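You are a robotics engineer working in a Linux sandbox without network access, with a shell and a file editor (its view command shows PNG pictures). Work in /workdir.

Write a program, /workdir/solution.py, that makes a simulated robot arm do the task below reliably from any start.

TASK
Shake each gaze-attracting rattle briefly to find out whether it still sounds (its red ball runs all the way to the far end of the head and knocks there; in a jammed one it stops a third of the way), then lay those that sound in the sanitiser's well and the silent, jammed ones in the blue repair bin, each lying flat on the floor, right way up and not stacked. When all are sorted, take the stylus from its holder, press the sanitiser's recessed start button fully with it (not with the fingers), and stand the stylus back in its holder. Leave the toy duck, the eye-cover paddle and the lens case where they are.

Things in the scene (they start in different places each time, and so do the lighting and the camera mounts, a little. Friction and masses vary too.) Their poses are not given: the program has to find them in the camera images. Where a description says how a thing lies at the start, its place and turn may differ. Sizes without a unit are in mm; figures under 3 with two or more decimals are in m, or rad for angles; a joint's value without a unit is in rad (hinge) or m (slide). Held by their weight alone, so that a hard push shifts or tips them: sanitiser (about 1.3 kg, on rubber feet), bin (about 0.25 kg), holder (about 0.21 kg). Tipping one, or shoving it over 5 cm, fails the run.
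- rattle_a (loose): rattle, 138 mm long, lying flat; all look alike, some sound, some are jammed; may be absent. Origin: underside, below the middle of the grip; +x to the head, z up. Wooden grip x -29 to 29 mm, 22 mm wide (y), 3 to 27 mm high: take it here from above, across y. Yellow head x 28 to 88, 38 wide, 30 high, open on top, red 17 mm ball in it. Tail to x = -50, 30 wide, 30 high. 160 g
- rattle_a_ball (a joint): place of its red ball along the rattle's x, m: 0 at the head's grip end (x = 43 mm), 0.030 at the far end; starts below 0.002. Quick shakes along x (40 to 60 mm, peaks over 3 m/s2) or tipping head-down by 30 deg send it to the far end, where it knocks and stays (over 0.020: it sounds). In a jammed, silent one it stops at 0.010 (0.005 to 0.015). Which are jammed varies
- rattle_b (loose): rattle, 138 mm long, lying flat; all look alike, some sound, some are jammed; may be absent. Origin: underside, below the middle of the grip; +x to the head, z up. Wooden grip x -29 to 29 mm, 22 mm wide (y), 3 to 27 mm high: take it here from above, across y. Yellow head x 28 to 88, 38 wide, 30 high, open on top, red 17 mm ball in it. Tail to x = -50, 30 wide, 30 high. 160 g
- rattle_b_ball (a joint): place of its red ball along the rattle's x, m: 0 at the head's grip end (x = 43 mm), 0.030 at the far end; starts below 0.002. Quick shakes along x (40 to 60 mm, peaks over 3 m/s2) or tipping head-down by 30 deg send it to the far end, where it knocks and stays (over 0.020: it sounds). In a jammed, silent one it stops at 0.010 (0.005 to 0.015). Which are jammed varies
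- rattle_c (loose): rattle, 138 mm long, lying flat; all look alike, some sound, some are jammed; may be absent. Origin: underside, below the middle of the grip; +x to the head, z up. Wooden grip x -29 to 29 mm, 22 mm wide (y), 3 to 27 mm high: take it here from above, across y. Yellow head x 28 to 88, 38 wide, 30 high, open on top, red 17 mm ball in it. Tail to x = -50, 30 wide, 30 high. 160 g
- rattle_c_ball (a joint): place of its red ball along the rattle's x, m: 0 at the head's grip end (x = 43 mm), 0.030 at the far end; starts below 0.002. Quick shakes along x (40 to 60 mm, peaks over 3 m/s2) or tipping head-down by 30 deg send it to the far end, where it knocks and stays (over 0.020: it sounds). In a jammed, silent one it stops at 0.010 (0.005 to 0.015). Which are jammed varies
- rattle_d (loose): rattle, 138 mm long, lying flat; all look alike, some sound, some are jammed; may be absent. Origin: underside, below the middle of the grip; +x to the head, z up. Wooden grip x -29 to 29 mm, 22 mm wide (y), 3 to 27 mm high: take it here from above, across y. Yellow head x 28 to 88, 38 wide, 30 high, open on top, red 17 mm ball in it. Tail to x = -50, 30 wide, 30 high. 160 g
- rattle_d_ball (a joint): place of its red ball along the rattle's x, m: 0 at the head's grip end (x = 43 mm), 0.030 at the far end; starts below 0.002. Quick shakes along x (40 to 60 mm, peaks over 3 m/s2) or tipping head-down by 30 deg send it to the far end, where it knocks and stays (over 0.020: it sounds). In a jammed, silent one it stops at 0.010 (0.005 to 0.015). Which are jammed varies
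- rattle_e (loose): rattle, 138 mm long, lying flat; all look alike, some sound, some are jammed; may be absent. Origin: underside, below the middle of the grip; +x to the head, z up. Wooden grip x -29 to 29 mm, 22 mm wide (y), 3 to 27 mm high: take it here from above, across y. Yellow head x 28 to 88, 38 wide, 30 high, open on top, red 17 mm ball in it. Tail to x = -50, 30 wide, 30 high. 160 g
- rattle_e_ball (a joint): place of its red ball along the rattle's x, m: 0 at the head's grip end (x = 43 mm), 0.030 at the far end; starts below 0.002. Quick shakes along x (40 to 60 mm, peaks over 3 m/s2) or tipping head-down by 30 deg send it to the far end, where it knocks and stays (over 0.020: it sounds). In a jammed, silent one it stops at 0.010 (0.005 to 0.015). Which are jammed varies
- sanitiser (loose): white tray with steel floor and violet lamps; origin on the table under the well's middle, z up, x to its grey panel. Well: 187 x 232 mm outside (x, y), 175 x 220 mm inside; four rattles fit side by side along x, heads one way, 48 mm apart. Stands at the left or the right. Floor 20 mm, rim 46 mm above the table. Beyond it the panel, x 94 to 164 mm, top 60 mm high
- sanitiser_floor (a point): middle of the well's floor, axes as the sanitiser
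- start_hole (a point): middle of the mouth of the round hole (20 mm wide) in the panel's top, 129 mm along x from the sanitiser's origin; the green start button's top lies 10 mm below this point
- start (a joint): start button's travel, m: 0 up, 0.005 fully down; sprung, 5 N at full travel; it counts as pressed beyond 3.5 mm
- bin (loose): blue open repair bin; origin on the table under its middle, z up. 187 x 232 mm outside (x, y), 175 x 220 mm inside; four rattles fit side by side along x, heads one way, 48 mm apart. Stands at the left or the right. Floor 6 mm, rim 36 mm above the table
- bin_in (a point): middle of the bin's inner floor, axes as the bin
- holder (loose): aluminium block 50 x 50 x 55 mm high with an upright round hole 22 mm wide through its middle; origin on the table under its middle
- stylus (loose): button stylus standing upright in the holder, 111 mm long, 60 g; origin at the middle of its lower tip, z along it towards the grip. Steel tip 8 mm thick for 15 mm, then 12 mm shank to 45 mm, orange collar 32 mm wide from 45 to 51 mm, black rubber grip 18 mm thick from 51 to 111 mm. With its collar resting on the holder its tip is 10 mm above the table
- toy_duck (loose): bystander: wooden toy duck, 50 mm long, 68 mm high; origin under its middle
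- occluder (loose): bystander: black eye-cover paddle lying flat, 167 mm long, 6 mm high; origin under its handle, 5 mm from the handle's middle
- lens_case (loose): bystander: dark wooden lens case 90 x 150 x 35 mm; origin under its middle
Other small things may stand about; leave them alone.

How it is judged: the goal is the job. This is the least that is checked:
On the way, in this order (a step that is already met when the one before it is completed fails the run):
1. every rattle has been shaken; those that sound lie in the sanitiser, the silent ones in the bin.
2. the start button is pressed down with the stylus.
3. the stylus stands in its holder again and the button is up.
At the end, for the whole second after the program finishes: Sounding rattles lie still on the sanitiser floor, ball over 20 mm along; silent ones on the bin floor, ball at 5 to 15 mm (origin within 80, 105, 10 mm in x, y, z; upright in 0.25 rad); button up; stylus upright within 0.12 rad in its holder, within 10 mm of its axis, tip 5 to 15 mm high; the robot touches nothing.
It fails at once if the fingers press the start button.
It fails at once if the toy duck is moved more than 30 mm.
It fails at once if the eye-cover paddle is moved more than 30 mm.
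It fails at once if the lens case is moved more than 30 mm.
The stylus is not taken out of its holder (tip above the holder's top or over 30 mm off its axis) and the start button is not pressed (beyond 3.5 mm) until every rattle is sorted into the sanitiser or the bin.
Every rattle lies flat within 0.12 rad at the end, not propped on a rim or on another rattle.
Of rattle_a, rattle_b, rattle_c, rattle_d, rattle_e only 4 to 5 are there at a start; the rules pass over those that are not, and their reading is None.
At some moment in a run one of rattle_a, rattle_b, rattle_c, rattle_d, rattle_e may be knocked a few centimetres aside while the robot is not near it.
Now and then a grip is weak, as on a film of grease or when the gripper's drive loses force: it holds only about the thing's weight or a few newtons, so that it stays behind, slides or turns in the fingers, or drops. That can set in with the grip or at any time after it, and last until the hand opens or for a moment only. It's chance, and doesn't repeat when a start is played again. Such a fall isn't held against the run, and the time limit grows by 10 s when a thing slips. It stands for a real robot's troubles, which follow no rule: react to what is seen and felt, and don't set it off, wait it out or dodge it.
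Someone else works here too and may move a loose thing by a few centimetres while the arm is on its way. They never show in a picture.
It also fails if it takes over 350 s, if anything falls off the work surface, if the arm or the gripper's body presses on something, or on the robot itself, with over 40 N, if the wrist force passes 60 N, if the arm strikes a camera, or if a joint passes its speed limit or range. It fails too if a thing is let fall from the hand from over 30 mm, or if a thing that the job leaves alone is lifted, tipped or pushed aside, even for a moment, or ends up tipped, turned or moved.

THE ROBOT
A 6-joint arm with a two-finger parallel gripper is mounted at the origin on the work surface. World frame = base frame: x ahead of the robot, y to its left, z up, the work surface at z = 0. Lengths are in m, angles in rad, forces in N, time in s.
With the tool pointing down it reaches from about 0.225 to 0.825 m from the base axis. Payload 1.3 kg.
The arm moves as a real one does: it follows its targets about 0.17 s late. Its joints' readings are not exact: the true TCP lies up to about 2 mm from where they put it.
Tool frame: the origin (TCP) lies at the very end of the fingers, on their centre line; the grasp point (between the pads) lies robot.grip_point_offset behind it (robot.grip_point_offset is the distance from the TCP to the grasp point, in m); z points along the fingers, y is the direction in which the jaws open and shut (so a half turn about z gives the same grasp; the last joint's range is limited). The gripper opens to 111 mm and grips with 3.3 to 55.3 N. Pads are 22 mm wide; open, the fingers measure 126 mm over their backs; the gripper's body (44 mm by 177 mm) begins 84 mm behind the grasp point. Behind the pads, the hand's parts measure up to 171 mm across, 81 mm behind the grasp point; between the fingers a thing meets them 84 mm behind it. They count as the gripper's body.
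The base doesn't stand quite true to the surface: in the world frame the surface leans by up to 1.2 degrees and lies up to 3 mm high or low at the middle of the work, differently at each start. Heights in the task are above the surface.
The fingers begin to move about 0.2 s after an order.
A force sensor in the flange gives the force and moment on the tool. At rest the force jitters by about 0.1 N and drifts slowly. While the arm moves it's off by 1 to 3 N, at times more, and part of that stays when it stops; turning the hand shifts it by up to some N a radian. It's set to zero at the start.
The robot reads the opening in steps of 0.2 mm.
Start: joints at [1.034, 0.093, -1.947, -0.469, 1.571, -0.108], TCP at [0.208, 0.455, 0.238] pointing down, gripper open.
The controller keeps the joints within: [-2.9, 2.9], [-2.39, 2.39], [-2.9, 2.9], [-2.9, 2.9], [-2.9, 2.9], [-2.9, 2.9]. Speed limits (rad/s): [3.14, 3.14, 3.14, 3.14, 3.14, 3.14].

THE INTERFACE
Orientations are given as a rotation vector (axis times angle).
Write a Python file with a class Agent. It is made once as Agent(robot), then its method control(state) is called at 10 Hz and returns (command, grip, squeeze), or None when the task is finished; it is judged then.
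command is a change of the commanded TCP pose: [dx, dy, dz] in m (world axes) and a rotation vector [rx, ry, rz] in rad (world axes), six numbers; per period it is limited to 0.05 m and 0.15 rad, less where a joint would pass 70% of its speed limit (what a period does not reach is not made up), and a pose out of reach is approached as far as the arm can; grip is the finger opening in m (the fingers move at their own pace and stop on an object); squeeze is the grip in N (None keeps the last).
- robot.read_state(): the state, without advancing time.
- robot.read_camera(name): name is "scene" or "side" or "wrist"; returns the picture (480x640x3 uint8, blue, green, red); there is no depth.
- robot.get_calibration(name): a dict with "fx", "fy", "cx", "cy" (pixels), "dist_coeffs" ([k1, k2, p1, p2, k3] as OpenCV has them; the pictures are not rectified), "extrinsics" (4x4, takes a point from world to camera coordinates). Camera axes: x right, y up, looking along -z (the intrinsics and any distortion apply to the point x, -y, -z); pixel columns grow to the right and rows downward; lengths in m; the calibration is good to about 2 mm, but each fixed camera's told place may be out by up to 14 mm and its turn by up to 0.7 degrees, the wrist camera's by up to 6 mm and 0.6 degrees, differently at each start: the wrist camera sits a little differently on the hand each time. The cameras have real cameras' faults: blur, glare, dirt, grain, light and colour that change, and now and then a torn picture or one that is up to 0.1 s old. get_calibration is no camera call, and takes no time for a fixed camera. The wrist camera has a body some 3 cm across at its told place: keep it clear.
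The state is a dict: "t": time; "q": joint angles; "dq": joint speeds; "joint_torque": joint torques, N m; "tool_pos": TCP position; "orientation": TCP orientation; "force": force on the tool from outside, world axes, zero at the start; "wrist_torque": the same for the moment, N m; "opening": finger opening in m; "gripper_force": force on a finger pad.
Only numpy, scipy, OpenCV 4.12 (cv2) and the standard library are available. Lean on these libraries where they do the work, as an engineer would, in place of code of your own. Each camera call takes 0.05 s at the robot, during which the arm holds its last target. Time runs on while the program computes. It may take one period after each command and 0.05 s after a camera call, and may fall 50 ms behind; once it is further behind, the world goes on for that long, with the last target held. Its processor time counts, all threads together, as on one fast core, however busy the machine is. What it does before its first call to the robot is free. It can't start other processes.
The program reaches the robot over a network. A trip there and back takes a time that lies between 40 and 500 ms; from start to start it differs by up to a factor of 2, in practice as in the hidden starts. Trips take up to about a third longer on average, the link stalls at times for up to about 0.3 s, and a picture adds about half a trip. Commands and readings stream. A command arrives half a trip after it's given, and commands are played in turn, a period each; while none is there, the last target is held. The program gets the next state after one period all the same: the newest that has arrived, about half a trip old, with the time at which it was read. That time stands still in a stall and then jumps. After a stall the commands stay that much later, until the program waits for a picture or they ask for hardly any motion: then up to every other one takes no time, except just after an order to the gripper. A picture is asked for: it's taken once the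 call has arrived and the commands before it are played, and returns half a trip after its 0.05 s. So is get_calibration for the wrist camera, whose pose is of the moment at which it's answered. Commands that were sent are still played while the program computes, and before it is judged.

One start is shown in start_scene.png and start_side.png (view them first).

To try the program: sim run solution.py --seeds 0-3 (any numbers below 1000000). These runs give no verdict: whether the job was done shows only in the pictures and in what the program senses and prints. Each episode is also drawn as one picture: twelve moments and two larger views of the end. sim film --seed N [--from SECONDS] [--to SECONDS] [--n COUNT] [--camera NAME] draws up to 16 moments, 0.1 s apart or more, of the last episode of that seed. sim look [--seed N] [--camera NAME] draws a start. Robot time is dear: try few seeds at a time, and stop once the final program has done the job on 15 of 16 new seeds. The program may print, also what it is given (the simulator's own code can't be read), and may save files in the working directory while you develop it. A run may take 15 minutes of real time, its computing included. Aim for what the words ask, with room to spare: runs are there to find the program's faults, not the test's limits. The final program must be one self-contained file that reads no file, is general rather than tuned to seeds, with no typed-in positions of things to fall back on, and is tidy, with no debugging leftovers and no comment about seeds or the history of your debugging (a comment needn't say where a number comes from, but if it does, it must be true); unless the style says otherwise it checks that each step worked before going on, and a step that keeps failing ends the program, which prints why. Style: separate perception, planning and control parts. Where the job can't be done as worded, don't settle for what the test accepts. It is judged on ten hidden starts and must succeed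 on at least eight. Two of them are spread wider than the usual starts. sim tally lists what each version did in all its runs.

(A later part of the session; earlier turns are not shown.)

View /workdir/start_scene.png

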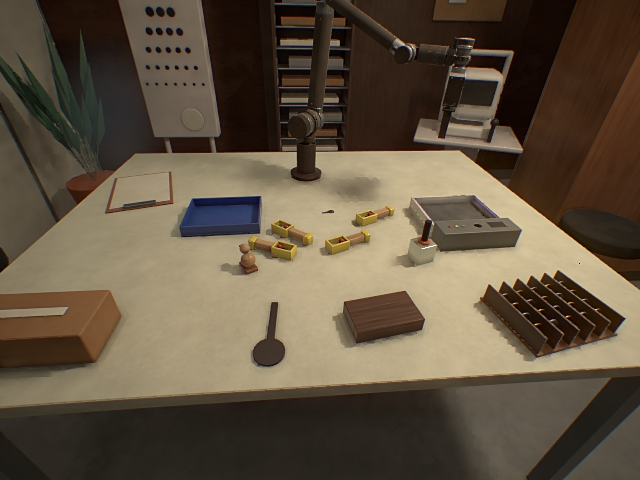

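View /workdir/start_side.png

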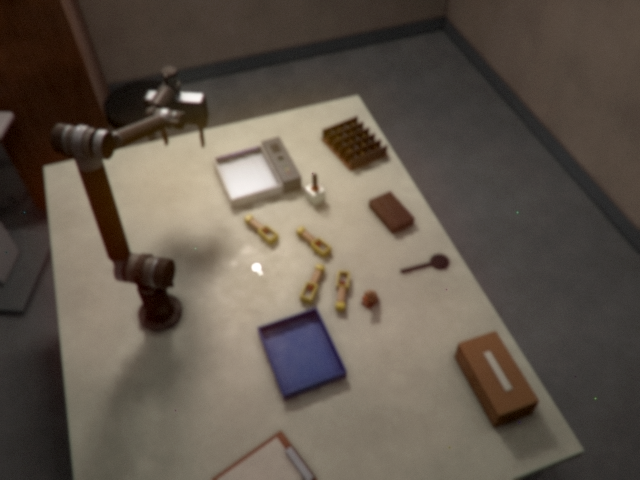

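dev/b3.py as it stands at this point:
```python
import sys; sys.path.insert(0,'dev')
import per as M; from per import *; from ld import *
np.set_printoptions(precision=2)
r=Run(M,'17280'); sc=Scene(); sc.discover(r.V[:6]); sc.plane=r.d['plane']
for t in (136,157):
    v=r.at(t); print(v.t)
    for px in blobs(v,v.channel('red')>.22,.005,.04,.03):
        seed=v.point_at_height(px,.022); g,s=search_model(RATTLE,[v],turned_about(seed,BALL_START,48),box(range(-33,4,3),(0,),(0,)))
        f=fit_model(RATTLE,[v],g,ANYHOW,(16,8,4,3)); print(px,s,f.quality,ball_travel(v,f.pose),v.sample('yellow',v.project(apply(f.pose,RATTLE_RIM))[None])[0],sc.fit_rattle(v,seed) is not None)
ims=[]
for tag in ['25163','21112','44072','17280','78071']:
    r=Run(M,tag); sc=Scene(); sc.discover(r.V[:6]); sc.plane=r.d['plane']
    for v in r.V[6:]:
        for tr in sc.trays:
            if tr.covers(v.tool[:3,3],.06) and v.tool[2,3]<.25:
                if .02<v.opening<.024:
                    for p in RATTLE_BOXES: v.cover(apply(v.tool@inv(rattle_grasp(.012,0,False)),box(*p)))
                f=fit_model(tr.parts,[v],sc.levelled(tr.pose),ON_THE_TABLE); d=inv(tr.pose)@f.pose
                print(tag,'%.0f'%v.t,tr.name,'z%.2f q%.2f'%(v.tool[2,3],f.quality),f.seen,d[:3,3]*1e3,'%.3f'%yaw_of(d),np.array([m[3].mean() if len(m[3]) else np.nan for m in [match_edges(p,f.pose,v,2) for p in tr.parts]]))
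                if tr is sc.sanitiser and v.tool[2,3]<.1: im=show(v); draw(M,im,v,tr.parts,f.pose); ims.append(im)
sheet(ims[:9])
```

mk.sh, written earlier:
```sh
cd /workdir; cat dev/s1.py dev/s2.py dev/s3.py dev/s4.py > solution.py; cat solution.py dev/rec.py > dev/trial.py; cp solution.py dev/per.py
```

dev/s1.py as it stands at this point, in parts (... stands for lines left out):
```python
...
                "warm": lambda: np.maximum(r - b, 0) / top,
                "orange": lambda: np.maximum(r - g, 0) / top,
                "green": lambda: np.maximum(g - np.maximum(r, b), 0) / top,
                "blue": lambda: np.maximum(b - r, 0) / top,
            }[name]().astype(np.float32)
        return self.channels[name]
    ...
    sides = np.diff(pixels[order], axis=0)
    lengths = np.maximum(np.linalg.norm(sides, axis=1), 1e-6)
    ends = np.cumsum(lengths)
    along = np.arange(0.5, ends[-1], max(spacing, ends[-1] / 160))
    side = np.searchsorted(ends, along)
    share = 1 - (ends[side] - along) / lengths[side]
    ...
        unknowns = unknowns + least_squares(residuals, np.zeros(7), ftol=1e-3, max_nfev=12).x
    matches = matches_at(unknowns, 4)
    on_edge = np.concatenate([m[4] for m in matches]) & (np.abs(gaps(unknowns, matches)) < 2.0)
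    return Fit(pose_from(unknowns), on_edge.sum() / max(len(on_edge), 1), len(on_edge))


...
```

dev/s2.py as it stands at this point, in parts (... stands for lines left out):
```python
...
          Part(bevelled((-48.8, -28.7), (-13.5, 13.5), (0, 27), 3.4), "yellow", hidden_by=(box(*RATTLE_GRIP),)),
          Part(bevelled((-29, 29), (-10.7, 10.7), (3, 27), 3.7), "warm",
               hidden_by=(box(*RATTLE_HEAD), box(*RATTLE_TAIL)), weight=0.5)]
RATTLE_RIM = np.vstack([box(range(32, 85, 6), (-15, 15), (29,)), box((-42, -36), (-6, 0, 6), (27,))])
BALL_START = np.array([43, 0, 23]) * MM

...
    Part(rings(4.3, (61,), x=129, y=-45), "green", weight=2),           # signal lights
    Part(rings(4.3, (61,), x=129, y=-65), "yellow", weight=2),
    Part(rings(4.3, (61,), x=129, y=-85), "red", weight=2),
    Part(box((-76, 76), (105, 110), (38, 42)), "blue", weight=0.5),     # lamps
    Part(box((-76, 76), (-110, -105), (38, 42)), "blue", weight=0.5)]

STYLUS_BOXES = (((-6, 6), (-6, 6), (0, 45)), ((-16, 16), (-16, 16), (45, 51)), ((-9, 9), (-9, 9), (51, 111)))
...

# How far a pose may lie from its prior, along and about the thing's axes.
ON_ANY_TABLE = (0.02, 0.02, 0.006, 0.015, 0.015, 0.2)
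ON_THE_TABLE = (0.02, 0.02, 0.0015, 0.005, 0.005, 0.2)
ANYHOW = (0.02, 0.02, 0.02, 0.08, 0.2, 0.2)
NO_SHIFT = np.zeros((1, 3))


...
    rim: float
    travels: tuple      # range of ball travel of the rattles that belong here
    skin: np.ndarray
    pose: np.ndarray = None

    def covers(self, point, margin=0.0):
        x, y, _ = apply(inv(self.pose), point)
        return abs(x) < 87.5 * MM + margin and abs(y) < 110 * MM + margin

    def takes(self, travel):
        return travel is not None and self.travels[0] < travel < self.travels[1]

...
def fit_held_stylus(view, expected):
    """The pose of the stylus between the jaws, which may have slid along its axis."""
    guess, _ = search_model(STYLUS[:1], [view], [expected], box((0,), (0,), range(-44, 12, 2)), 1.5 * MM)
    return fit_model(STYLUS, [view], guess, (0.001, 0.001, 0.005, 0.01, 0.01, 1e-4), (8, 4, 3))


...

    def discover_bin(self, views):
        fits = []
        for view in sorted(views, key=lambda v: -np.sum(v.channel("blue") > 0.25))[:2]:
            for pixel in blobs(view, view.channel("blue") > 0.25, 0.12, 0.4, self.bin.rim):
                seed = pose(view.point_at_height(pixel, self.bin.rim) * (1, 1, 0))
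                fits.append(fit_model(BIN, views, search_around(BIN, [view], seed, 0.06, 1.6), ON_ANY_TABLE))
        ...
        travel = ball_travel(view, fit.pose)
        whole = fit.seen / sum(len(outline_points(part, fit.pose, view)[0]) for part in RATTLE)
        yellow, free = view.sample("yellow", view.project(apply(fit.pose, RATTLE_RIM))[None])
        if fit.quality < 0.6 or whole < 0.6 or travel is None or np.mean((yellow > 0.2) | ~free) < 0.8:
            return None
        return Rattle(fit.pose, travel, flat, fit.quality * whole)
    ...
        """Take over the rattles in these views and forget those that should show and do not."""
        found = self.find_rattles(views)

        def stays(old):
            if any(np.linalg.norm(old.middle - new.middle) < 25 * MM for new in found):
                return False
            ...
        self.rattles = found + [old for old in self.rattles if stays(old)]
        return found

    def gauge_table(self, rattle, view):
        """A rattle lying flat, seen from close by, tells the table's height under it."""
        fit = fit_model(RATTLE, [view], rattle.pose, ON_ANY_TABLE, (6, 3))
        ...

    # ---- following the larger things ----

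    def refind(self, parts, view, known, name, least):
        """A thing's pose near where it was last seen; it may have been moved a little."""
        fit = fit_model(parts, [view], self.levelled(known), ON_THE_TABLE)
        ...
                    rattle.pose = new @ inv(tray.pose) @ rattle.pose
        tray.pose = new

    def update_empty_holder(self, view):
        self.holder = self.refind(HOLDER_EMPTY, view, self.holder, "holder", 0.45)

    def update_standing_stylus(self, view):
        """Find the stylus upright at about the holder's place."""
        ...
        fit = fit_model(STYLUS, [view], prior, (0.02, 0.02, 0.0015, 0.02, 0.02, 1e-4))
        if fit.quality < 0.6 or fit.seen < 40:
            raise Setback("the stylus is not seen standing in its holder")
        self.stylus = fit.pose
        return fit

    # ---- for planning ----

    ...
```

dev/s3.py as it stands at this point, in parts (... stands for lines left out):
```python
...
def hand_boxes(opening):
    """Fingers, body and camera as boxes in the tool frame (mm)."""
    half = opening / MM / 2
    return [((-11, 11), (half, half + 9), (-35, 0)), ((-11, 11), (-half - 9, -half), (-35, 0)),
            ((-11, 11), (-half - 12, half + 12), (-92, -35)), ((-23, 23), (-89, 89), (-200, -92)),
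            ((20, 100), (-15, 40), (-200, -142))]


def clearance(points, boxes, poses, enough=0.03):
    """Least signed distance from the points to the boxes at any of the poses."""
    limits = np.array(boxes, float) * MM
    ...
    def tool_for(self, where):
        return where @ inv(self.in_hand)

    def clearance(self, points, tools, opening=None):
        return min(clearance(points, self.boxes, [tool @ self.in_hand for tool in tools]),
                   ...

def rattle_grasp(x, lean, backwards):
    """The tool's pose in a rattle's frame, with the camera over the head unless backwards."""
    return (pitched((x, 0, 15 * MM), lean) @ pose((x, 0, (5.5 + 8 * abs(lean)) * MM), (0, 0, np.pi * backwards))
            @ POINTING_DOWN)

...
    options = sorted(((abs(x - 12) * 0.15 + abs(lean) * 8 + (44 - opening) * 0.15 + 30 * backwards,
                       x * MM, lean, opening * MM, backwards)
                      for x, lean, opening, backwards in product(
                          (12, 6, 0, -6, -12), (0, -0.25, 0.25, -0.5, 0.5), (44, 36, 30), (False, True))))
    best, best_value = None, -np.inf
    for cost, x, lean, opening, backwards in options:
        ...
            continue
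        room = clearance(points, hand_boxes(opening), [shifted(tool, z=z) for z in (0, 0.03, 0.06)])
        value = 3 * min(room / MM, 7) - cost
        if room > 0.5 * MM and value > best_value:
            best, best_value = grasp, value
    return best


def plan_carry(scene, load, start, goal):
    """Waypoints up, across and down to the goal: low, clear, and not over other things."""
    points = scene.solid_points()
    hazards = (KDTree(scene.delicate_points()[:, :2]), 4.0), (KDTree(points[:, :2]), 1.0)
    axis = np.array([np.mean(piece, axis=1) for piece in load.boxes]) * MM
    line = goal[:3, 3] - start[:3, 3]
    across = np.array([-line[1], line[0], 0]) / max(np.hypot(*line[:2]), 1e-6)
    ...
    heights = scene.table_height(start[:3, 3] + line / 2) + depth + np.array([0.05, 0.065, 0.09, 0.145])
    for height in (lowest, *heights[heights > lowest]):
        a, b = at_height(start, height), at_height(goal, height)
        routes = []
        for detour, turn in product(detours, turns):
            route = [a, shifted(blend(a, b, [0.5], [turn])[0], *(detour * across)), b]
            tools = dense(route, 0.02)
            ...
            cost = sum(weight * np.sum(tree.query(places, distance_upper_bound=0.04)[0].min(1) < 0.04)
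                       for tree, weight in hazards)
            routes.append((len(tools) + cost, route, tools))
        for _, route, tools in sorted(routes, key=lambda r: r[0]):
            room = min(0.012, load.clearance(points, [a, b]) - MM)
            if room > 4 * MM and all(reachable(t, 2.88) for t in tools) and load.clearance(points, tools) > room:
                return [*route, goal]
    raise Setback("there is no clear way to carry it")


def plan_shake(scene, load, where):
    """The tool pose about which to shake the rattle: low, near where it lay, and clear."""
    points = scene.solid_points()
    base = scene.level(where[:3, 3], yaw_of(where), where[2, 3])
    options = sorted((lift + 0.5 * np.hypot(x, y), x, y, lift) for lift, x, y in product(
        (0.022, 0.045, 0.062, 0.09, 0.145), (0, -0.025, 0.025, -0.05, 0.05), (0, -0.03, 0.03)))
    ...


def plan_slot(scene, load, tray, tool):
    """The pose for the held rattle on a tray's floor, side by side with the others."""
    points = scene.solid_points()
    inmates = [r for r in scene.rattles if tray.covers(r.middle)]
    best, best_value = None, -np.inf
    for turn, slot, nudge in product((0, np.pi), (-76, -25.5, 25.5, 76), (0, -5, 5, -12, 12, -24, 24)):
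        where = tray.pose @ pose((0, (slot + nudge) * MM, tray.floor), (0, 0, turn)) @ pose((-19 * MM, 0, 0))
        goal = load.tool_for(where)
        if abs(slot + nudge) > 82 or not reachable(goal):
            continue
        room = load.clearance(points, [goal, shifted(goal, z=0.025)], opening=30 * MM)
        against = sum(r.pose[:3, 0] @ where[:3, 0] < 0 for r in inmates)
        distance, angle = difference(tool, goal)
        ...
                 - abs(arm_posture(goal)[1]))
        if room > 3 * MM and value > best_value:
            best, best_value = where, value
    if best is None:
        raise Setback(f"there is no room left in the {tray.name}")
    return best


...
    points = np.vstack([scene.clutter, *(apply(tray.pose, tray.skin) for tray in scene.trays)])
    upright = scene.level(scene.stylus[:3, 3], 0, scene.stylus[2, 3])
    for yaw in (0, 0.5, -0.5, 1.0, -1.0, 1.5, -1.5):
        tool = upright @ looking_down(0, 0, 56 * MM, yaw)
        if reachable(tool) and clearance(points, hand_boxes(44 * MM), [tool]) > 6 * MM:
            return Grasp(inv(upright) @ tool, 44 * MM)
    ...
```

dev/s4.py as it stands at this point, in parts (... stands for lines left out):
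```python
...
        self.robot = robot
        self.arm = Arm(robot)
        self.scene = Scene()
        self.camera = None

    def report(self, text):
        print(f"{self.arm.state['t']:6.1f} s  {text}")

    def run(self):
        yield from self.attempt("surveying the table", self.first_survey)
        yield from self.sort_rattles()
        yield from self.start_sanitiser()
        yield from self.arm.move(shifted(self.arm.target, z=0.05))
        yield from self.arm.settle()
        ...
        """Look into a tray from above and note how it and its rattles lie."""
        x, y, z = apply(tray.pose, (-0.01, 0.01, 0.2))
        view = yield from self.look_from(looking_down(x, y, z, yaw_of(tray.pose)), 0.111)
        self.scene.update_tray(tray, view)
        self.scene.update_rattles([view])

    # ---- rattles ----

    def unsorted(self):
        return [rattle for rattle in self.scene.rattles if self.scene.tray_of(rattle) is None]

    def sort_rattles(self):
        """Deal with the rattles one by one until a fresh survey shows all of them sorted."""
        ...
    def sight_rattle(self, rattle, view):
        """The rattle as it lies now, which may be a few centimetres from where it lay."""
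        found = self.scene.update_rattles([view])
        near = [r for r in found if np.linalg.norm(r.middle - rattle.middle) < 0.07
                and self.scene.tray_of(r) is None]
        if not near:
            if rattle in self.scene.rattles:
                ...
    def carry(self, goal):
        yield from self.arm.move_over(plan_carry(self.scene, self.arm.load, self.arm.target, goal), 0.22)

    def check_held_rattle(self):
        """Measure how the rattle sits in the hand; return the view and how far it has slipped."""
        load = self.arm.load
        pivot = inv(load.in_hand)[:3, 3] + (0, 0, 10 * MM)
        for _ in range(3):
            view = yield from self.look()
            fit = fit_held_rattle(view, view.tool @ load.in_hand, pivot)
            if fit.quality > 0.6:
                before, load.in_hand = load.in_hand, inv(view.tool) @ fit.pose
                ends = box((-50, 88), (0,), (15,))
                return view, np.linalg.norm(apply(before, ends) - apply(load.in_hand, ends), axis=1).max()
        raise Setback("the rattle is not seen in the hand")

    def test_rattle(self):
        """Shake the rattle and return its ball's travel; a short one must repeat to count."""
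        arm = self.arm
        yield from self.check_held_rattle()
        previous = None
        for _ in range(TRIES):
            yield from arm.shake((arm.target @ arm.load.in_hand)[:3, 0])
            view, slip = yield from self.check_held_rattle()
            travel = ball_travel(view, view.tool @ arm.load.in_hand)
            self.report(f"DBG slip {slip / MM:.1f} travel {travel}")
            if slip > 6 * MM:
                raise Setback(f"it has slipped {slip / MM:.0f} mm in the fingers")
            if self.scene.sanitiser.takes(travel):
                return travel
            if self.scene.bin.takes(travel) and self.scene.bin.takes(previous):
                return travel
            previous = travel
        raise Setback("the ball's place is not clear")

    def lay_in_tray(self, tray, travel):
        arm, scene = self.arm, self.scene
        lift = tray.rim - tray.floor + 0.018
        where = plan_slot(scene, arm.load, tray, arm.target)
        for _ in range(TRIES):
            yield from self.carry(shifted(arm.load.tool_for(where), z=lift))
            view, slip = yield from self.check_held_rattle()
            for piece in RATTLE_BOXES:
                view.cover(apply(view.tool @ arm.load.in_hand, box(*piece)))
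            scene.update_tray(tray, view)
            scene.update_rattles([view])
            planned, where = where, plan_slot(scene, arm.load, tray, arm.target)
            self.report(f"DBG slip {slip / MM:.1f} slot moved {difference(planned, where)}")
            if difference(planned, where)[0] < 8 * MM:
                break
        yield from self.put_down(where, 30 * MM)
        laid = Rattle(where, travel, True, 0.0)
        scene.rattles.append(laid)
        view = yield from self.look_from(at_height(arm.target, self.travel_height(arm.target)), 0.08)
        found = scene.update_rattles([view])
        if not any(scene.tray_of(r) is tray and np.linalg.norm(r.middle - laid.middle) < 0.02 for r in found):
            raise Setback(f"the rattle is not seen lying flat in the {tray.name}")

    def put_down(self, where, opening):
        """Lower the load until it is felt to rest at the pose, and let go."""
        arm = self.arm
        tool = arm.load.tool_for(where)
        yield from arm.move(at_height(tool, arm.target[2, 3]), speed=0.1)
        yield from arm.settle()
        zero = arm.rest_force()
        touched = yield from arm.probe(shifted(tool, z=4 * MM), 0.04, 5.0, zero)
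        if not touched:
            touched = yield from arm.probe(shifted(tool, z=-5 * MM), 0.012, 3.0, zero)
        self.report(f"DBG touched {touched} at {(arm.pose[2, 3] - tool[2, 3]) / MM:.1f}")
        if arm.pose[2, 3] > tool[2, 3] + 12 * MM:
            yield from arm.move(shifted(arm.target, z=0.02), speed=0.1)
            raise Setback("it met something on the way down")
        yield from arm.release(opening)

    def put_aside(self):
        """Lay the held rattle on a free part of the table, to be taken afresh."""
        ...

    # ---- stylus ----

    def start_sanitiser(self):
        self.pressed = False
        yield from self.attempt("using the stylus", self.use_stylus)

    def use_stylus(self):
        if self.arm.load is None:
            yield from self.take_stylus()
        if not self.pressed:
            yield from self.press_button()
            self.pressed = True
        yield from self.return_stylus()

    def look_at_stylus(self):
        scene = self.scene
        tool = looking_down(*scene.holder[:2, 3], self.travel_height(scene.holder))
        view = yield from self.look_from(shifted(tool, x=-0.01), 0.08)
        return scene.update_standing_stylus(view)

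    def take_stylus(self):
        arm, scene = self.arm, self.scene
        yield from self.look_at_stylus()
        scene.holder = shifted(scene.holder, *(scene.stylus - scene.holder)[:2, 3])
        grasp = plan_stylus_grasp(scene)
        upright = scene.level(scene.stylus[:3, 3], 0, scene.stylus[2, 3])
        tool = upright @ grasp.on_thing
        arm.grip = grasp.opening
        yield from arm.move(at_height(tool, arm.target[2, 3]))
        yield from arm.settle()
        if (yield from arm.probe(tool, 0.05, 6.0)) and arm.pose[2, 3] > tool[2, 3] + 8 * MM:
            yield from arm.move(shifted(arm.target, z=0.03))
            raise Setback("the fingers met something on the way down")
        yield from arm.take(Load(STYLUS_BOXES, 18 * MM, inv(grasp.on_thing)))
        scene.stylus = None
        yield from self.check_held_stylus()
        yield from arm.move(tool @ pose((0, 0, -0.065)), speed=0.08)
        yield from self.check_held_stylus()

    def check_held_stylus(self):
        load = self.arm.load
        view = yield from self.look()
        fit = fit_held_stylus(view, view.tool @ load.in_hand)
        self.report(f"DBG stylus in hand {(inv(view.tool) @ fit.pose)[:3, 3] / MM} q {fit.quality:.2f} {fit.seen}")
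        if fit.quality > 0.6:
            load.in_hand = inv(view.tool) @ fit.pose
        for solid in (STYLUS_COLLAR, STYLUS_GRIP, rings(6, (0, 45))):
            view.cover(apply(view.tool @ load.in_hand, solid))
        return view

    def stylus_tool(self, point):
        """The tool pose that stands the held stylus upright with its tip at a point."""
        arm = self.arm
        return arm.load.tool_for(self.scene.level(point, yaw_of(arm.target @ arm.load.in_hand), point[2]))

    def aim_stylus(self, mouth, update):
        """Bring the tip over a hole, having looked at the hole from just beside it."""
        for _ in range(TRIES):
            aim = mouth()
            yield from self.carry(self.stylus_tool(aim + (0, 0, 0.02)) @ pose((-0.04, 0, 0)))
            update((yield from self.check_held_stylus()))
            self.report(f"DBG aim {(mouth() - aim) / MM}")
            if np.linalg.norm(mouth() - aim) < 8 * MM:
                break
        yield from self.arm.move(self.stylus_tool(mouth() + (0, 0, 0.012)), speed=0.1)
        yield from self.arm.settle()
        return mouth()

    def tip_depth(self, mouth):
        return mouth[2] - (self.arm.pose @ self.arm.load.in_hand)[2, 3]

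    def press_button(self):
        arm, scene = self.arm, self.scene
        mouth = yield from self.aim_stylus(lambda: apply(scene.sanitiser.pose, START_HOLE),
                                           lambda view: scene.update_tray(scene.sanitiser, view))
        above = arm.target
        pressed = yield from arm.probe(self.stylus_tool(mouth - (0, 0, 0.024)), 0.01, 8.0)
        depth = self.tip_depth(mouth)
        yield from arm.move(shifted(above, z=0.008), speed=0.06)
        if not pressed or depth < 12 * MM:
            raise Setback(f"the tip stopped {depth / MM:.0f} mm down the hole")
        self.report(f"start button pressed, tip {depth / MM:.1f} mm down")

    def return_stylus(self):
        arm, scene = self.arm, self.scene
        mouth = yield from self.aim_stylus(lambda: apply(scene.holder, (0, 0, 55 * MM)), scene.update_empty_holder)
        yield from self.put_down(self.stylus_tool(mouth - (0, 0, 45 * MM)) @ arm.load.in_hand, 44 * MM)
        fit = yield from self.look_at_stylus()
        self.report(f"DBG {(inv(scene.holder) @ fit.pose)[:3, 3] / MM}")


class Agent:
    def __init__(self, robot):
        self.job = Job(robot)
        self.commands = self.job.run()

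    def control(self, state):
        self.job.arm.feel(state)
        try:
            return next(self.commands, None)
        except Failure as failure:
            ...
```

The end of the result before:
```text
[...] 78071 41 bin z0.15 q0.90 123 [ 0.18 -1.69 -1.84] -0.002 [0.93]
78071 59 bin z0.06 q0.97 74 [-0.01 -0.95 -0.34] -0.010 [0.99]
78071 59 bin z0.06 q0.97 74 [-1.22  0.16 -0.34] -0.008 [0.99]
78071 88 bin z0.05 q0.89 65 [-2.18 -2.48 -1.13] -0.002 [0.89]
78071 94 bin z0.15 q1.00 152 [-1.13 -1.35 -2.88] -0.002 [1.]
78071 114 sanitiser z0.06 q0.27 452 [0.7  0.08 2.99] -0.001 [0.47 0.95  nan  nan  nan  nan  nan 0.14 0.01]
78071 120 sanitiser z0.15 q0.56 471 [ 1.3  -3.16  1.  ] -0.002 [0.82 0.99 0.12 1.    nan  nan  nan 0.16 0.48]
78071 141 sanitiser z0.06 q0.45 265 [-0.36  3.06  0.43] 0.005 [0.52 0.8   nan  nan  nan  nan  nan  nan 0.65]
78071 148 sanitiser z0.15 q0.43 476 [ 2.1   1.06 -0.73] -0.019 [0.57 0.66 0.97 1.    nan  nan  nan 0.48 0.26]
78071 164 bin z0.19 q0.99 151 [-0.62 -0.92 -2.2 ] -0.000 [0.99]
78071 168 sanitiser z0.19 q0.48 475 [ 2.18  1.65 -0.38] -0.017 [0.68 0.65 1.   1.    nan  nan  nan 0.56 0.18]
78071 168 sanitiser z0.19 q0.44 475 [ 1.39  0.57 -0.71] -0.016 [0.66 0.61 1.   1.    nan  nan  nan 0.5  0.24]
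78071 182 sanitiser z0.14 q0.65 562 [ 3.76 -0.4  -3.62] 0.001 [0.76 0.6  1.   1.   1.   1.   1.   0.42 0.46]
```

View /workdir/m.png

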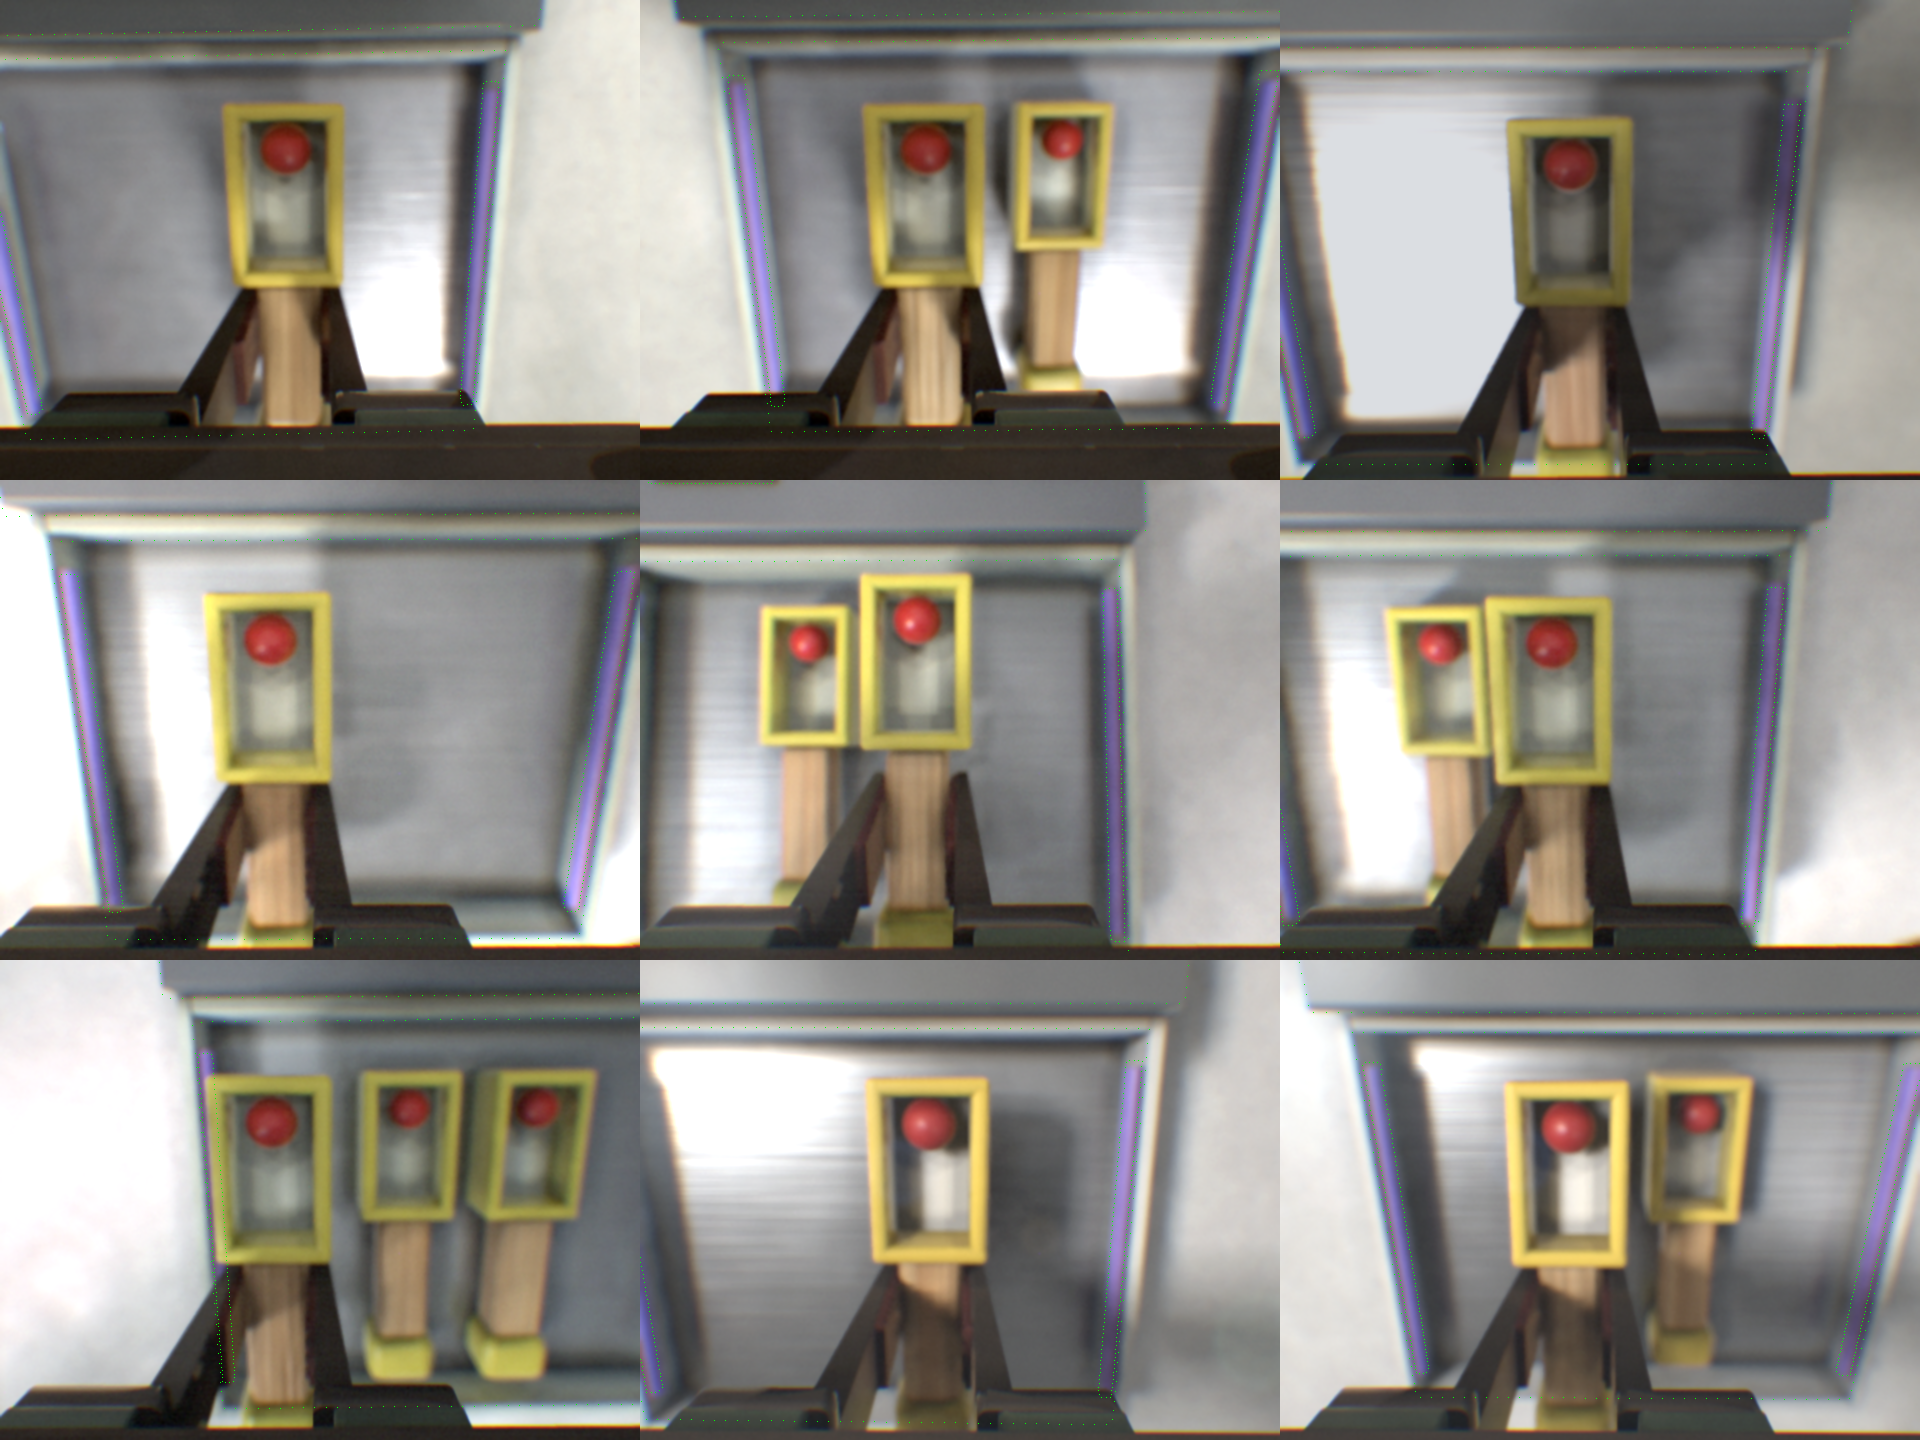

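```bash
cd /workdir; python3 - <<'E'
def sub(f,pairs):
    s=open(f).read()
    for a,b in pairs:
        if isinstance(a,tuple):
            i=s.index(a[0]); j=s.index(a[1],i); s=s[:i]+b+s[j:]
        else:
            assert a in s,a; s=s.replace(a,b)
    open(f,'w').write(s)
open('dev/sub.py','w').write('''def sub(f,pairs):
    s=open(f).read()
    for a,b in pairs:
        if isinstance(a,tuple):
            i=s.index(a[0]); j=s.index(a[1],i); s=s[:i]+b+s[j:]
        else:
            assert a in s,a; s=s.replace(a,b)
    open(f,'w').write(s)
''')
sub('dev/s1.py',[('np.maximum(b - r, 0) / top','np.maximum(b - g, 0) / top'),
('''    return Fit(pose_from(unknowns), on_edge.sum() / max(len(on_edge), 1), len(on_edge))''','''    weights = np.concatenate([m[5] for m in matches])
    return Fit(pose_from(unknowns), weights @ on_edge / max(weights.sum(), 1), len(on_edge))'''),
('max(spacing, ends[-1] / 160)','max(spacing, ends[-1] / 200)')])
sub('dev/s2.py',[
('''    Part(box((-76, 76), (105, 110), (38, 42)), "blue", weight=0.5),     # lamps
    Part(box((-76, 76), (-110, -105), (38, 42)), "blue", weight=0.5)]''','''    Part(box((-76, 76), (105.5, 109.5), (39, 41)), "blue", weight=0.25),     # lamps
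    Part(box((-76, 76), (-109.5, -105.5), (39, 41)), "blue", weight=0.25)]'''),
('(-15, 15), (29,))','(-16, 16), (29,))'),('(yellow > 0.2) | ~free) < 0.8','(yellow > 0.13) | ~free) < 0.8'),
('ON_THE_TABLE = (0.02, 0.02, 0.0015,','ON_THE_TABLE = (0.02, 0.02, 0.002,'),
('view.channel("blue") > 0.25','view.channel("blue") > 0.2'),('v.channel("blue") > 0.25','v.channel("blue") > 0.2'),
('''    pose: np.ndarray = None

''','''    pose: np.ndarray = None
    crowded: bool = False   # rattles lying out of line must then make room

'''),
('''    def takes(self, travel):''','''    def slot(self, y, turn):
        """The pose of a rattle that lies along the tray's x, in the middle of its length."""
        return self.pose @ pose((0, y, self.floor), (0, 0, turn)) @ pose((-RATTLE_MIDDLE[0], 0, 0))

    def in_line(self, rattle):
        ends = apply(inv(self.pose) @ rattle.pose, box((-50, 88), (0,), (0,)))[:, 1]
        return any(np.abs(ends - y).max() < 8 * MM for y in SLOTS)

    def takes(self, travel):'''),
('NO_SHIFT = ','SLOTS = np.array([-76, -25.5, 25.5, 76]) * MM\nNO_SHIFT = '),
(('        def stays(old):','    def gauge_table'),'''        old = list(self.rattles)
        pairs = sorted(product(found, old), key=lambda pair: np.linalg.norm(pair[0].middle - pair[1].middle))
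        fresh = list(found)
        for new, earlier in pairs:
            if new in fresh and earlier in old and np.linalg.norm(new.middle - earlier.middle) < 45 * MM:
                fresh.remove(new)
                old.remove(earlier)
        spots = box((-50, 0, 43, 88), (-15, 15), (30,))
        self.rattles = found + [r for r in old if not any(view.shows(apply(r.pose, spots)) for view in views)]
        return found

'''),
(('    def refind','    def update_empty_holder'),'''    def refind(self, parts, view, known):
        """The fit of a thing near where it was last seen; it may have been moved a little."""
        fit = fit_model(parts, [view], self.levelled(known), ON_THE_TABLE)
        if fit.quality < 0.7 or fit.seen < 40 or difference(fit.pose, known)[0] > 8 * MM:
            guess = search_around(parts, [view], known, 0.07, 0.42)
            other = fit_model(parts, [view], self.levelled(guess), ON_THE_TABLE)
            if other.quality > fit.quality + 0.1 and other.seen > 0.5 * fit.seen:
                fit = other
        return fit

    def update_tray(self, tray, view):
        """Follow a tray, and what lies in it, if it shows clearly; tell whether it did."""
        fit = self.refind(tray.parts, view, tray.pose)
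        if fit.quality < 0.5 or fit.seen < 40:
            return False
        if difference(fit.pose, tray.pose)[0] > 10 * MM:
            for rattle in self.rattles:
                if tray.covers(rattle.middle):
                    rattle.pose = fit.pose @ inv(tray.pose) @ rattle.pose
        tray.pose = fit.pose
        return True

'''),
('''        self.holder = self.refind(HOLDER_EMPTY, view, self.holder, "holder", 0.45)
''','''        fit = self.refind(HOLDER_EMPTY, view, self.holder)
        if fit.quality > 0.45:
            self.holder = fit.pose
        return fit.quality > 0.45
'''),
('''        self.stylus = fit.pose
        return fit
''','''        self.stylus = fit.pose
        self.holder = shifted(self.holder, *(self.stylus - self.holder)[:2, 3])
'''),
('''    return fit_model(STYLUS, [view], guess, (0.001, 0.001, 0.005, 0.01, 0.01, 1e-4), (8, 4, 3))''','''    return fit_model(STYLUS[:1], [view], guess, (1e-4, 0.001, 0.01, 1e-4, 1e-4, 1e-4), (8, 4, 3))'''),
])
sub('dev/s3.py',[
('(5.5 + 8 * abs(lean))','(7 + 8 * abs(lean))'),
('looking_down(0, 0, 56 * MM, yaw)','looking_down(0, 0, 61 * MM, yaw)'),
(('    return [((-11, 11), (half, half + 9)','def clearance'),'''    fingers = [((-11, 11), sorted((side * half, side * (half + thickness))), zs) for side in (1, -1)
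               for thickness, zs in ((7.7, (-15, 2.5)), (9.2, (-42, -15)))]
    return fingers + [((-11, 11), (-half - 12, half + 12), (-92, -42)), ((-23, 23), (-89, 89), (-200, -92)),
                      ((20, 100), (-15, 40), (-200, -142))]


'''),
('(44, 36, 30), (False','(44, 36, 30, 26), (False'),
('if room > 0.5 * MM and value > best_value:','if room > -2 * MM and value > best_value:'),
(('    for turn, slot, nudge in','        room = load.clearance(points, [goal'),'''    nudges = (0, -4, 4) if tray.crowded else (0, -4, 4, -12, 12, -24, 24)
    for turn, y, nudge in product((0, np.pi), SLOTS, nudges):
        where = tray.slot(y + nudge * MM, turn)
        goal = load.tool_for(where)
        if abs(y + nudge * MM) > 82 * MM or not reachable(goal):
            continue
'''),
('''    if best is None:
        raise Setback(f"there is no room left in the {tray.name}")
    return best''','''    return best'''),
('''side by side with the others."""''','''side by side with the others, or None."""'''),
('''    points = scene.solid_points()
    inmates''','''    points = scene.solid_points()
    points = points[np.linalg.norm(points[:, :2] - tray.pose[:2, 3], axis=1) < 0.25]
    inmates'''),
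('''        for _, route, tools in sorted(routes, key=lambda r: r[0]):
            room = min(0.012, load.clearance(points, [a, b]) - MM)
            if room > 4 * MM and all''','''        for _, route, tools in sorted(routes, key=lambda r: r[0]):
            if all'''),
('''        routes = []
''','''        room = min(0.012, load.clearance(points, [a, b]) - MM)
        if room < 5 * MM:
            continue
        routes = []
'''),
])
sub('dev/s4.py',[
('''        self.scene.update_tray(tray, view)
        self.scene.update_rattles([view])

    # ---- rattles''','''        if not self.scene.update_tray(tray, view):
            raise Setback("it is not seen clearly")
        self.scene.update_rattles([view])

    # ---- rattles'''),
('''        return [rattle for rattle in self.scene.rattles if self.scene.tray_of(rattle) is None]
''','''        """The rattles to deal with next: first those that take up too much room in a tray."""
        scene = self.scene
        loose = [rattle for rattle in scene.rattles if scene.tray_of(rattle) is None]
        askew = [rattle for rattle in scene.rattles for tray in scene.trays
                 if tray.crowded and tray.covers(rattle.middle) and not tray.in_line(rattle)]
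        return loose and (askew or loose)
'''),
('''        near = [r for r in found if np.linalg.norm(r.middle - rattle.middle) < 0.07
                and self.scene.tray_of(r) is None]''','''        near = [r for r in found if np.linalg.norm(r.middle - rattle.middle) < 0.07 and r in self.unsorted()]'''),
(('    def check_held_rattle','    def put_down'),'''    def check_held_rattle(self):
        """Look at the rattle in the hand. Return the view, its ball's travel, and whether it slipped."""
        load = self.arm.load
        pivot = inv(load.in_hand)[:3, 3] + (0, 0, 10 * MM)
        for _ in range(3):
            view = yield from self.look()
            fit = fit_held_rattle(view, view.tool @ load.in_hand, pivot)
            if fit.quality > 0.6:
                break
        else:
            raise Setback("the rattle is not seen in the hand")
        change = inv(view.tool @ load.in_hand) @ fit.pose
        slide = apply(change, pivot) - pivot
        slipped = abs(slide[0]) > 6 * MM or slide[2] < -9 * MM or abs(rotvec_of(change)[1]) > 0.13
        self.report(f"DBG held {slide / MM} {rotvec_of(change)[1]:.2f} q{fit.quality:.2f} {slipped}")
        if slipped:
            load.in_hand = load.in_hand @ change
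        travel = ball_travel(view, fit.pose)
        for piece in RATTLE_BOXES:
            view.cover(apply(fit.pose, box(*piece)))
        return view, travel, slipped

    def test_rattle(self):
        """Shake the rattle and return its ball's travel; a short one must repeat to count."""
        arm, scene = self.arm, self.scene
        travel = None
        for _ in range(TRIES):
            yield from arm.shake((arm.target @ arm.load.in_hand)[:3, 0])
            previous = travel
            _, travel, slipped = yield from self.check_held_rattle()
            if slipped:
                raise Setback("it has slipped in the fingers")
            if scene.sanitiser.takes(travel) or (scene.bin.takes(travel) and scene.bin.takes(previous)):
                return travel
        raise Setback("the ball's place is not clear")

    def choose_slot(self, tray):
        where = plan_slot(self.scene, self.arm.load, tray, self.arm.target)
        if where is None:
            tray.crowded = True
            raise Setback(f"there is no room in the {tray.name} as it is")
        return where

    def lay_in_tray(self, tray, travel):
        """Look into the tray from beside the slot and from over it, lower, and check."""
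        arm, scene = self.arm, self.scene
        lift = tray.rim - tray.floor + 0.018
        where = self.choose_slot(tray)
        aside = -np.sign(apply(inv(tray.pose), where[:3, 3])[1]) * 0.06 * tray.pose[:3, 1]
        if not any(tray.covers(rattle.middle) for rattle in scene.rattles):
            aside = np.zeros(3)
        for _ in range(TRIES):
            yield from self.carry(shifted(arm.load.tool_for(where), *(aside + (0, 0, lift))))
            view, _, _ = yield from self.check_held_rattle()
            seen = scene.update_tray(tray, view)
            scene.update_rattles([view])
            planned, where = shifted(where, *aside), self.choose_slot(tray)
            self.report(f"DBG tray seen {seen} slot moved {difference(planned, where)[0] / MM:.1f}")
            if difference(planned, where)[0] < 8 * MM and not aside.any():
                break
            aside = np.zeros(3)
        yield from self.put_down(where, 30 * MM)
        laid = Rattle(where, travel, True, 0.0)
        scene.rattles.append(laid)
        view = yield from self.look_from(at_height(arm.target, self.travel_height(arm.target)), 0.08)
        found = scene.update_rattles([view])
        if not any(scene.tray_of(r) is tray and np.linalg.norm(r.middle - laid.middle) < 0.02 for r in found):
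            raise Setback(f"the rattle is not seen lying flat in the {tray.name}")

'''),
('''        yield from arm.move(at_height(tool, arm.target[2, 3]), speed=0.1)
''','''        yield from self.carry(at_height(tool, arm.target[2, 3]))
'''),
('shifted(tool, z=4 * MM), 0.04, 5.0','shifted(tool, z=7 * MM), 0.035, 5.0'),('shifted(tool, z=-5 * MM), 0.012','shifted(tool, z=-6 * MM), 0.012'),
('''        yield from arm.release(opening)
''','''        yield from arm.step(shifted(arm.target, z=MM))
        yield from arm.release(opening)
'''),
(('    def start_sanitiser','class Agent'),'''    def use_stylus(self):
        if self.arm.load is None:
            yield from self.take_stylus()
        if not self.pressed:
            yield from self.press_button()
        yield from self.return_stylus()

    def look_at_stylus(self):
        scene = self.scene
        tool = looking_down(*scene.holder[:2, 3], self.travel_height(scene.holder))
        scene.update_standing_stylus((yield from self.look_from(shifted(tool, x=-0.01), 0.08)))

    def take_stylus(self):
        arm, scene = self.arm, self.scene
        yield from self.look_at_stylus()
        grasp = plan_stylus_grasp(scene)
        tool = scene.level(scene.stylus[:3, 3], 0, scene.stylus[2, 3]) @ grasp.on_thing
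        arm.grip = grasp.opening
        yield from arm.move(at_height(tool, arm.target[2, 3]))
        yield from arm.settle()
        if (yield from arm.probe(tool, 0.04, 6.0)) and arm.pose[2, 3] > tool[2, 3] + 5 * MM:
            yield from arm.move(shifted(arm.target, z=0.03))
            raise Setback("the fingers met something on the way down")
        yield from arm.take(Load(STYLUS_BOXES, 18 * MM, inv(grasp.on_thing)))
        scene.stylus = None
        view = yield from self.look()
        self.stylus_as_seen = inv(view.tool) @ fit_held_stylus(view, view.tool @ arm.load.in_hand).pose
        yield from arm.move(tool @ pose((0, 0, -0.07)), speed=0.06)
        yield from self.check_held_stylus()

    def check_held_stylus(self):
        """Note whether the stylus has slid since it was taken; return the view."""
        load = self.arm.load
        view = yield from self.look()
        fit = fit_held_stylus(view, view.tool @ self.stylus_as_seen)
        slide = (inv(view.tool @ self.stylus_as_seen) @ fit.pose)[2, 3]
        self.report(f"DBG stylus slide {slide / MM:.1f} {self.stylus_as_seen[:3, 3] / MM} q {fit.quality:.2f} {fit.seen}")
        if fit.quality > 0.6 and abs(slide) > 4 * MM:
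            self.report(f"the stylus has slid {abs(slide) / MM:.0f} mm in the fingers")
            load.in_hand = load.in_hand @ pose((0, 0, slide))
            self.stylus_as_seen = inv(view.tool) @ fit.pose
        for solid in (STYLUS_COLLAR, STYLUS_GRIP, rings(6, (0, 45))):
            view.cover(apply(view.tool @ load.in_hand, solid))
        return view

    def stylus_tool(self, point):
        """The tool pose that stands the held stylus upright with its tip at a point."""
        arm = self.arm
        return arm.load.tool_for(self.scene.level(point, yaw_of(arm.target @ arm.load.in_hand), point[2]))

    def insert_stylus(self, mouth, update, depth, force):
        """Look at a hole from just beside it, then lower the tip into it until it is stopped."""
        arm = self.arm
        for _ in range(TRIES):
            aim = mouth()
            yield from self.carry(self.stylus_tool(aim + (0, 0, 0.025)) @ pose((-0.04, 0, 0)))
            seen = update((yield from self.check_held_stylus()))
            self.report(f"DBG aim {seen} {(mouth() - aim) / MM}")
            if seen and np.linalg.norm(mouth() - aim) < 8 * MM:
                break
        for nudge in (0, 6 * MM, -6 * MM, 12 * MM, -12 * MM):   # the jaws fix it less well along x
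            above = self.stylus_tool(mouth() + (0, 0, 0.014)) @ pose((nudge, 0, 0))
            yield from arm.move(above, speed=0.08)
            yield from arm.settle()
            stopped = yield from arm.probe(shifted(above, z=-0.028 - depth), 0.011, force)
            reached = mouth()[2] - (arm.pose @ arm.load.in_hand)[2, 3]
            self.report(f"DBG reached {reached / MM:.1f} {stopped}")
            if stopped and reached > depth - 6 * MM:
                return
            yield from arm.move(above, speed=0.05)
        raise Setback(f"the tip stopped {reached / MM:.0f} mm down the hole")

    def press_button(self):
        arm, scene = self.arm, self.scene
        yield from self.insert_stylus(lambda: apply(scene.sanitiser.pose, START_HOLE),
                                      lambda view: scene.update_tray(scene.sanitiser, view), 15 * MM, 7.5)
        self.pressed = True
        self.report("start button pressed")
        yield from arm.move(shifted(arm.target, z=0.04), speed=0.04)

    def return_stylus(self):
        arm, scene = self.arm, self.scene
        yield from self.insert_stylus(lambda: apply(scene.holder, (0, 0, 55 * MM)),
                                      scene.update_empty_holder, 45 * MM, 3.0)
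        yield from arm.step(shifted(arm.target, z=1.5 * MM))
        yield from arm.wait(0.3)
        yield from arm.release(44 * MM)
        h = scene.holder
        yield from self.look_at_stylus()
        self.report(f"DBG {(inv(h) @ scene.stylus)[:3, 3] / MM}")


'''),
('yield from self.start_sanitiser()','yield from self.attempt("using the stylus", self.use_stylus)'),
('''        self.camera = None

''','''        self.camera = None
        self.stylus_as_seen = None      # its fitted pose in the tool frame when last checked
        self.pressed = False

'''),
])
E
sh dev/mk.sh; python3 dev/b3.py | grep san | awk '{print $1,$2,$4,$5,$6}' | paste -s -d'|'; python3 dev/b3.py | grep -c 'bin.*q0.[0-8]';  python3 dev/a8.py | grep -E '^(R|bin)'
```

```text
25163 53 z0.07 q0.59 384|25163 59 z0.16 q0.74 516|25163 77 z0.07 q0.71 528|25163 84 z0.16 q0.69 506|25163 129 z0.20 q0.70 543|25163 142 z0.13 q0.90 584|21112 118 z0.07 q0.73 406|21112 124 z0.16 q0.77 524|21112 146 z0.20 q0.78 560|21112 157 z0.14 q0.79 636|44072 33 z0.06 q0.76 557|44072 41 z0.16 q0.77 528|44072 66 z0.07 q0.78 326|44072 91 z0.07 q0.75 336|44072 96 z0.16 q0.76 539|44072 112 z0.07 q0.86 135|44072 117 z0.16 q0.72 563|44072 165 z0.20 q0.77 566|44072 177 z0.13 q0.91 632|17280 91 z0.07 q0.52 375|17280 96 z0.15 q0.69 565|17280 112 z0.07 q0.79 531|17280 118 z0.15 q0.70 541|17280 141 z0.20 q0.73 562|17280 162 z0.20 q0.75 568|17280 177 z0.14 q0.89 627|78071 114 z0.06 q0.70 526|78071 120 z0.15 q0.54 521|78071 141 z0.06 q0.60 312|78071 148 z0.15 q0.53 524|78071 168 z0.19 q0.53 530|78071 168 z0.19 q0.54 530|78071 182 z0.14 q0.77 625
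2
bin [ 456.3363 -266.5855  -11.0015] dz -0.9 [11.3087 -1.3158] -0.056
R q1.00 True 2.0 [535.5601 182.2323  -3.7361] dz -0.3 [-3.035   2.4635] -0.605
R q1.00 True 2.0 [446.2283  46.3142  -5.7852] dz 0.1 [2.1514 3.3874] 0.899
R q1.00 True 1.5 [ 639.0253 -151.5653   -7.8407] dz -0.4 [-1.2308  3.5822] -0.086
R q0.96 True -0.5 [710.246  -43.6668  -5.9254] dz -0.3 [3.8888 0.4793] 1.844
bin [345.487  325.4357  -8.7659] dz -0.3 [ 9.8898 -5.9415] -0.042
R q1.00 True 3.0 [414.5705 120.2564  -5.9556] dz 1.0 [1.1243 0.9914] -1.267
R q1.00 True 1.5 [522.5189 112.3666  -4.9274] dz 1.4 [0.9842 0.8177] -1.294
R q1.00 True 0.5 [597.9746 -10.1191  -4.0594] dz 1.1 [-0.5035  0.8474] -2.694
R q0.91 True 1.0 [691.4887 -97.7684  -2.9422] dz 1.2 [1.0707 0.8734] -1.320
bin [ 521.2249 -448.2533    0.656 ] dz 1.6 [0.6046 4.169 ] -0.038
R q1.00 True -1.5 [ 504.7373 -230.5818   -0.0493] dz 1.2 [-2.4389 -2.8758] 0.878
R q1.00 True 1.0 [603.4366 -51.7739  -0.5852] dz 1.7 [ 2.5963 -2.216 ] -0.779
R q1.00 True 1.5 [654.2883  62.5263  -0.9733] dz 1.9 [-1.8134 -3.1226] 0.746
R q1.00 True 1.0 [ 490.7793 -136.4774    0.158 ] dz 1.5 [-1.9943 -2.9049] 0.785
bin [ 356.3939 -346.274   -18.1027] dz -2.1 [-29.688  11.369] 0.011
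R q1.00 True 0.0 [470.9363 175.5151  -1.0893] dz 1.2 [-2.1934 -3.1249] 0.117
R q1.00 True 2.5 [518.7352  22.23    -4.7134] dz 1.1 [ 2.013  -3.1968] -1.110
R q1.00 True 1.0 [671.4905  33.5744  -2.1933] dz 2.3 [-1.2011 -3.6667] -0.265
R q0.99 True 3.0 [ 514.843  -180.1148   -8.9716] dz 1.9 [-2.9538  2.5004] 1.720
```

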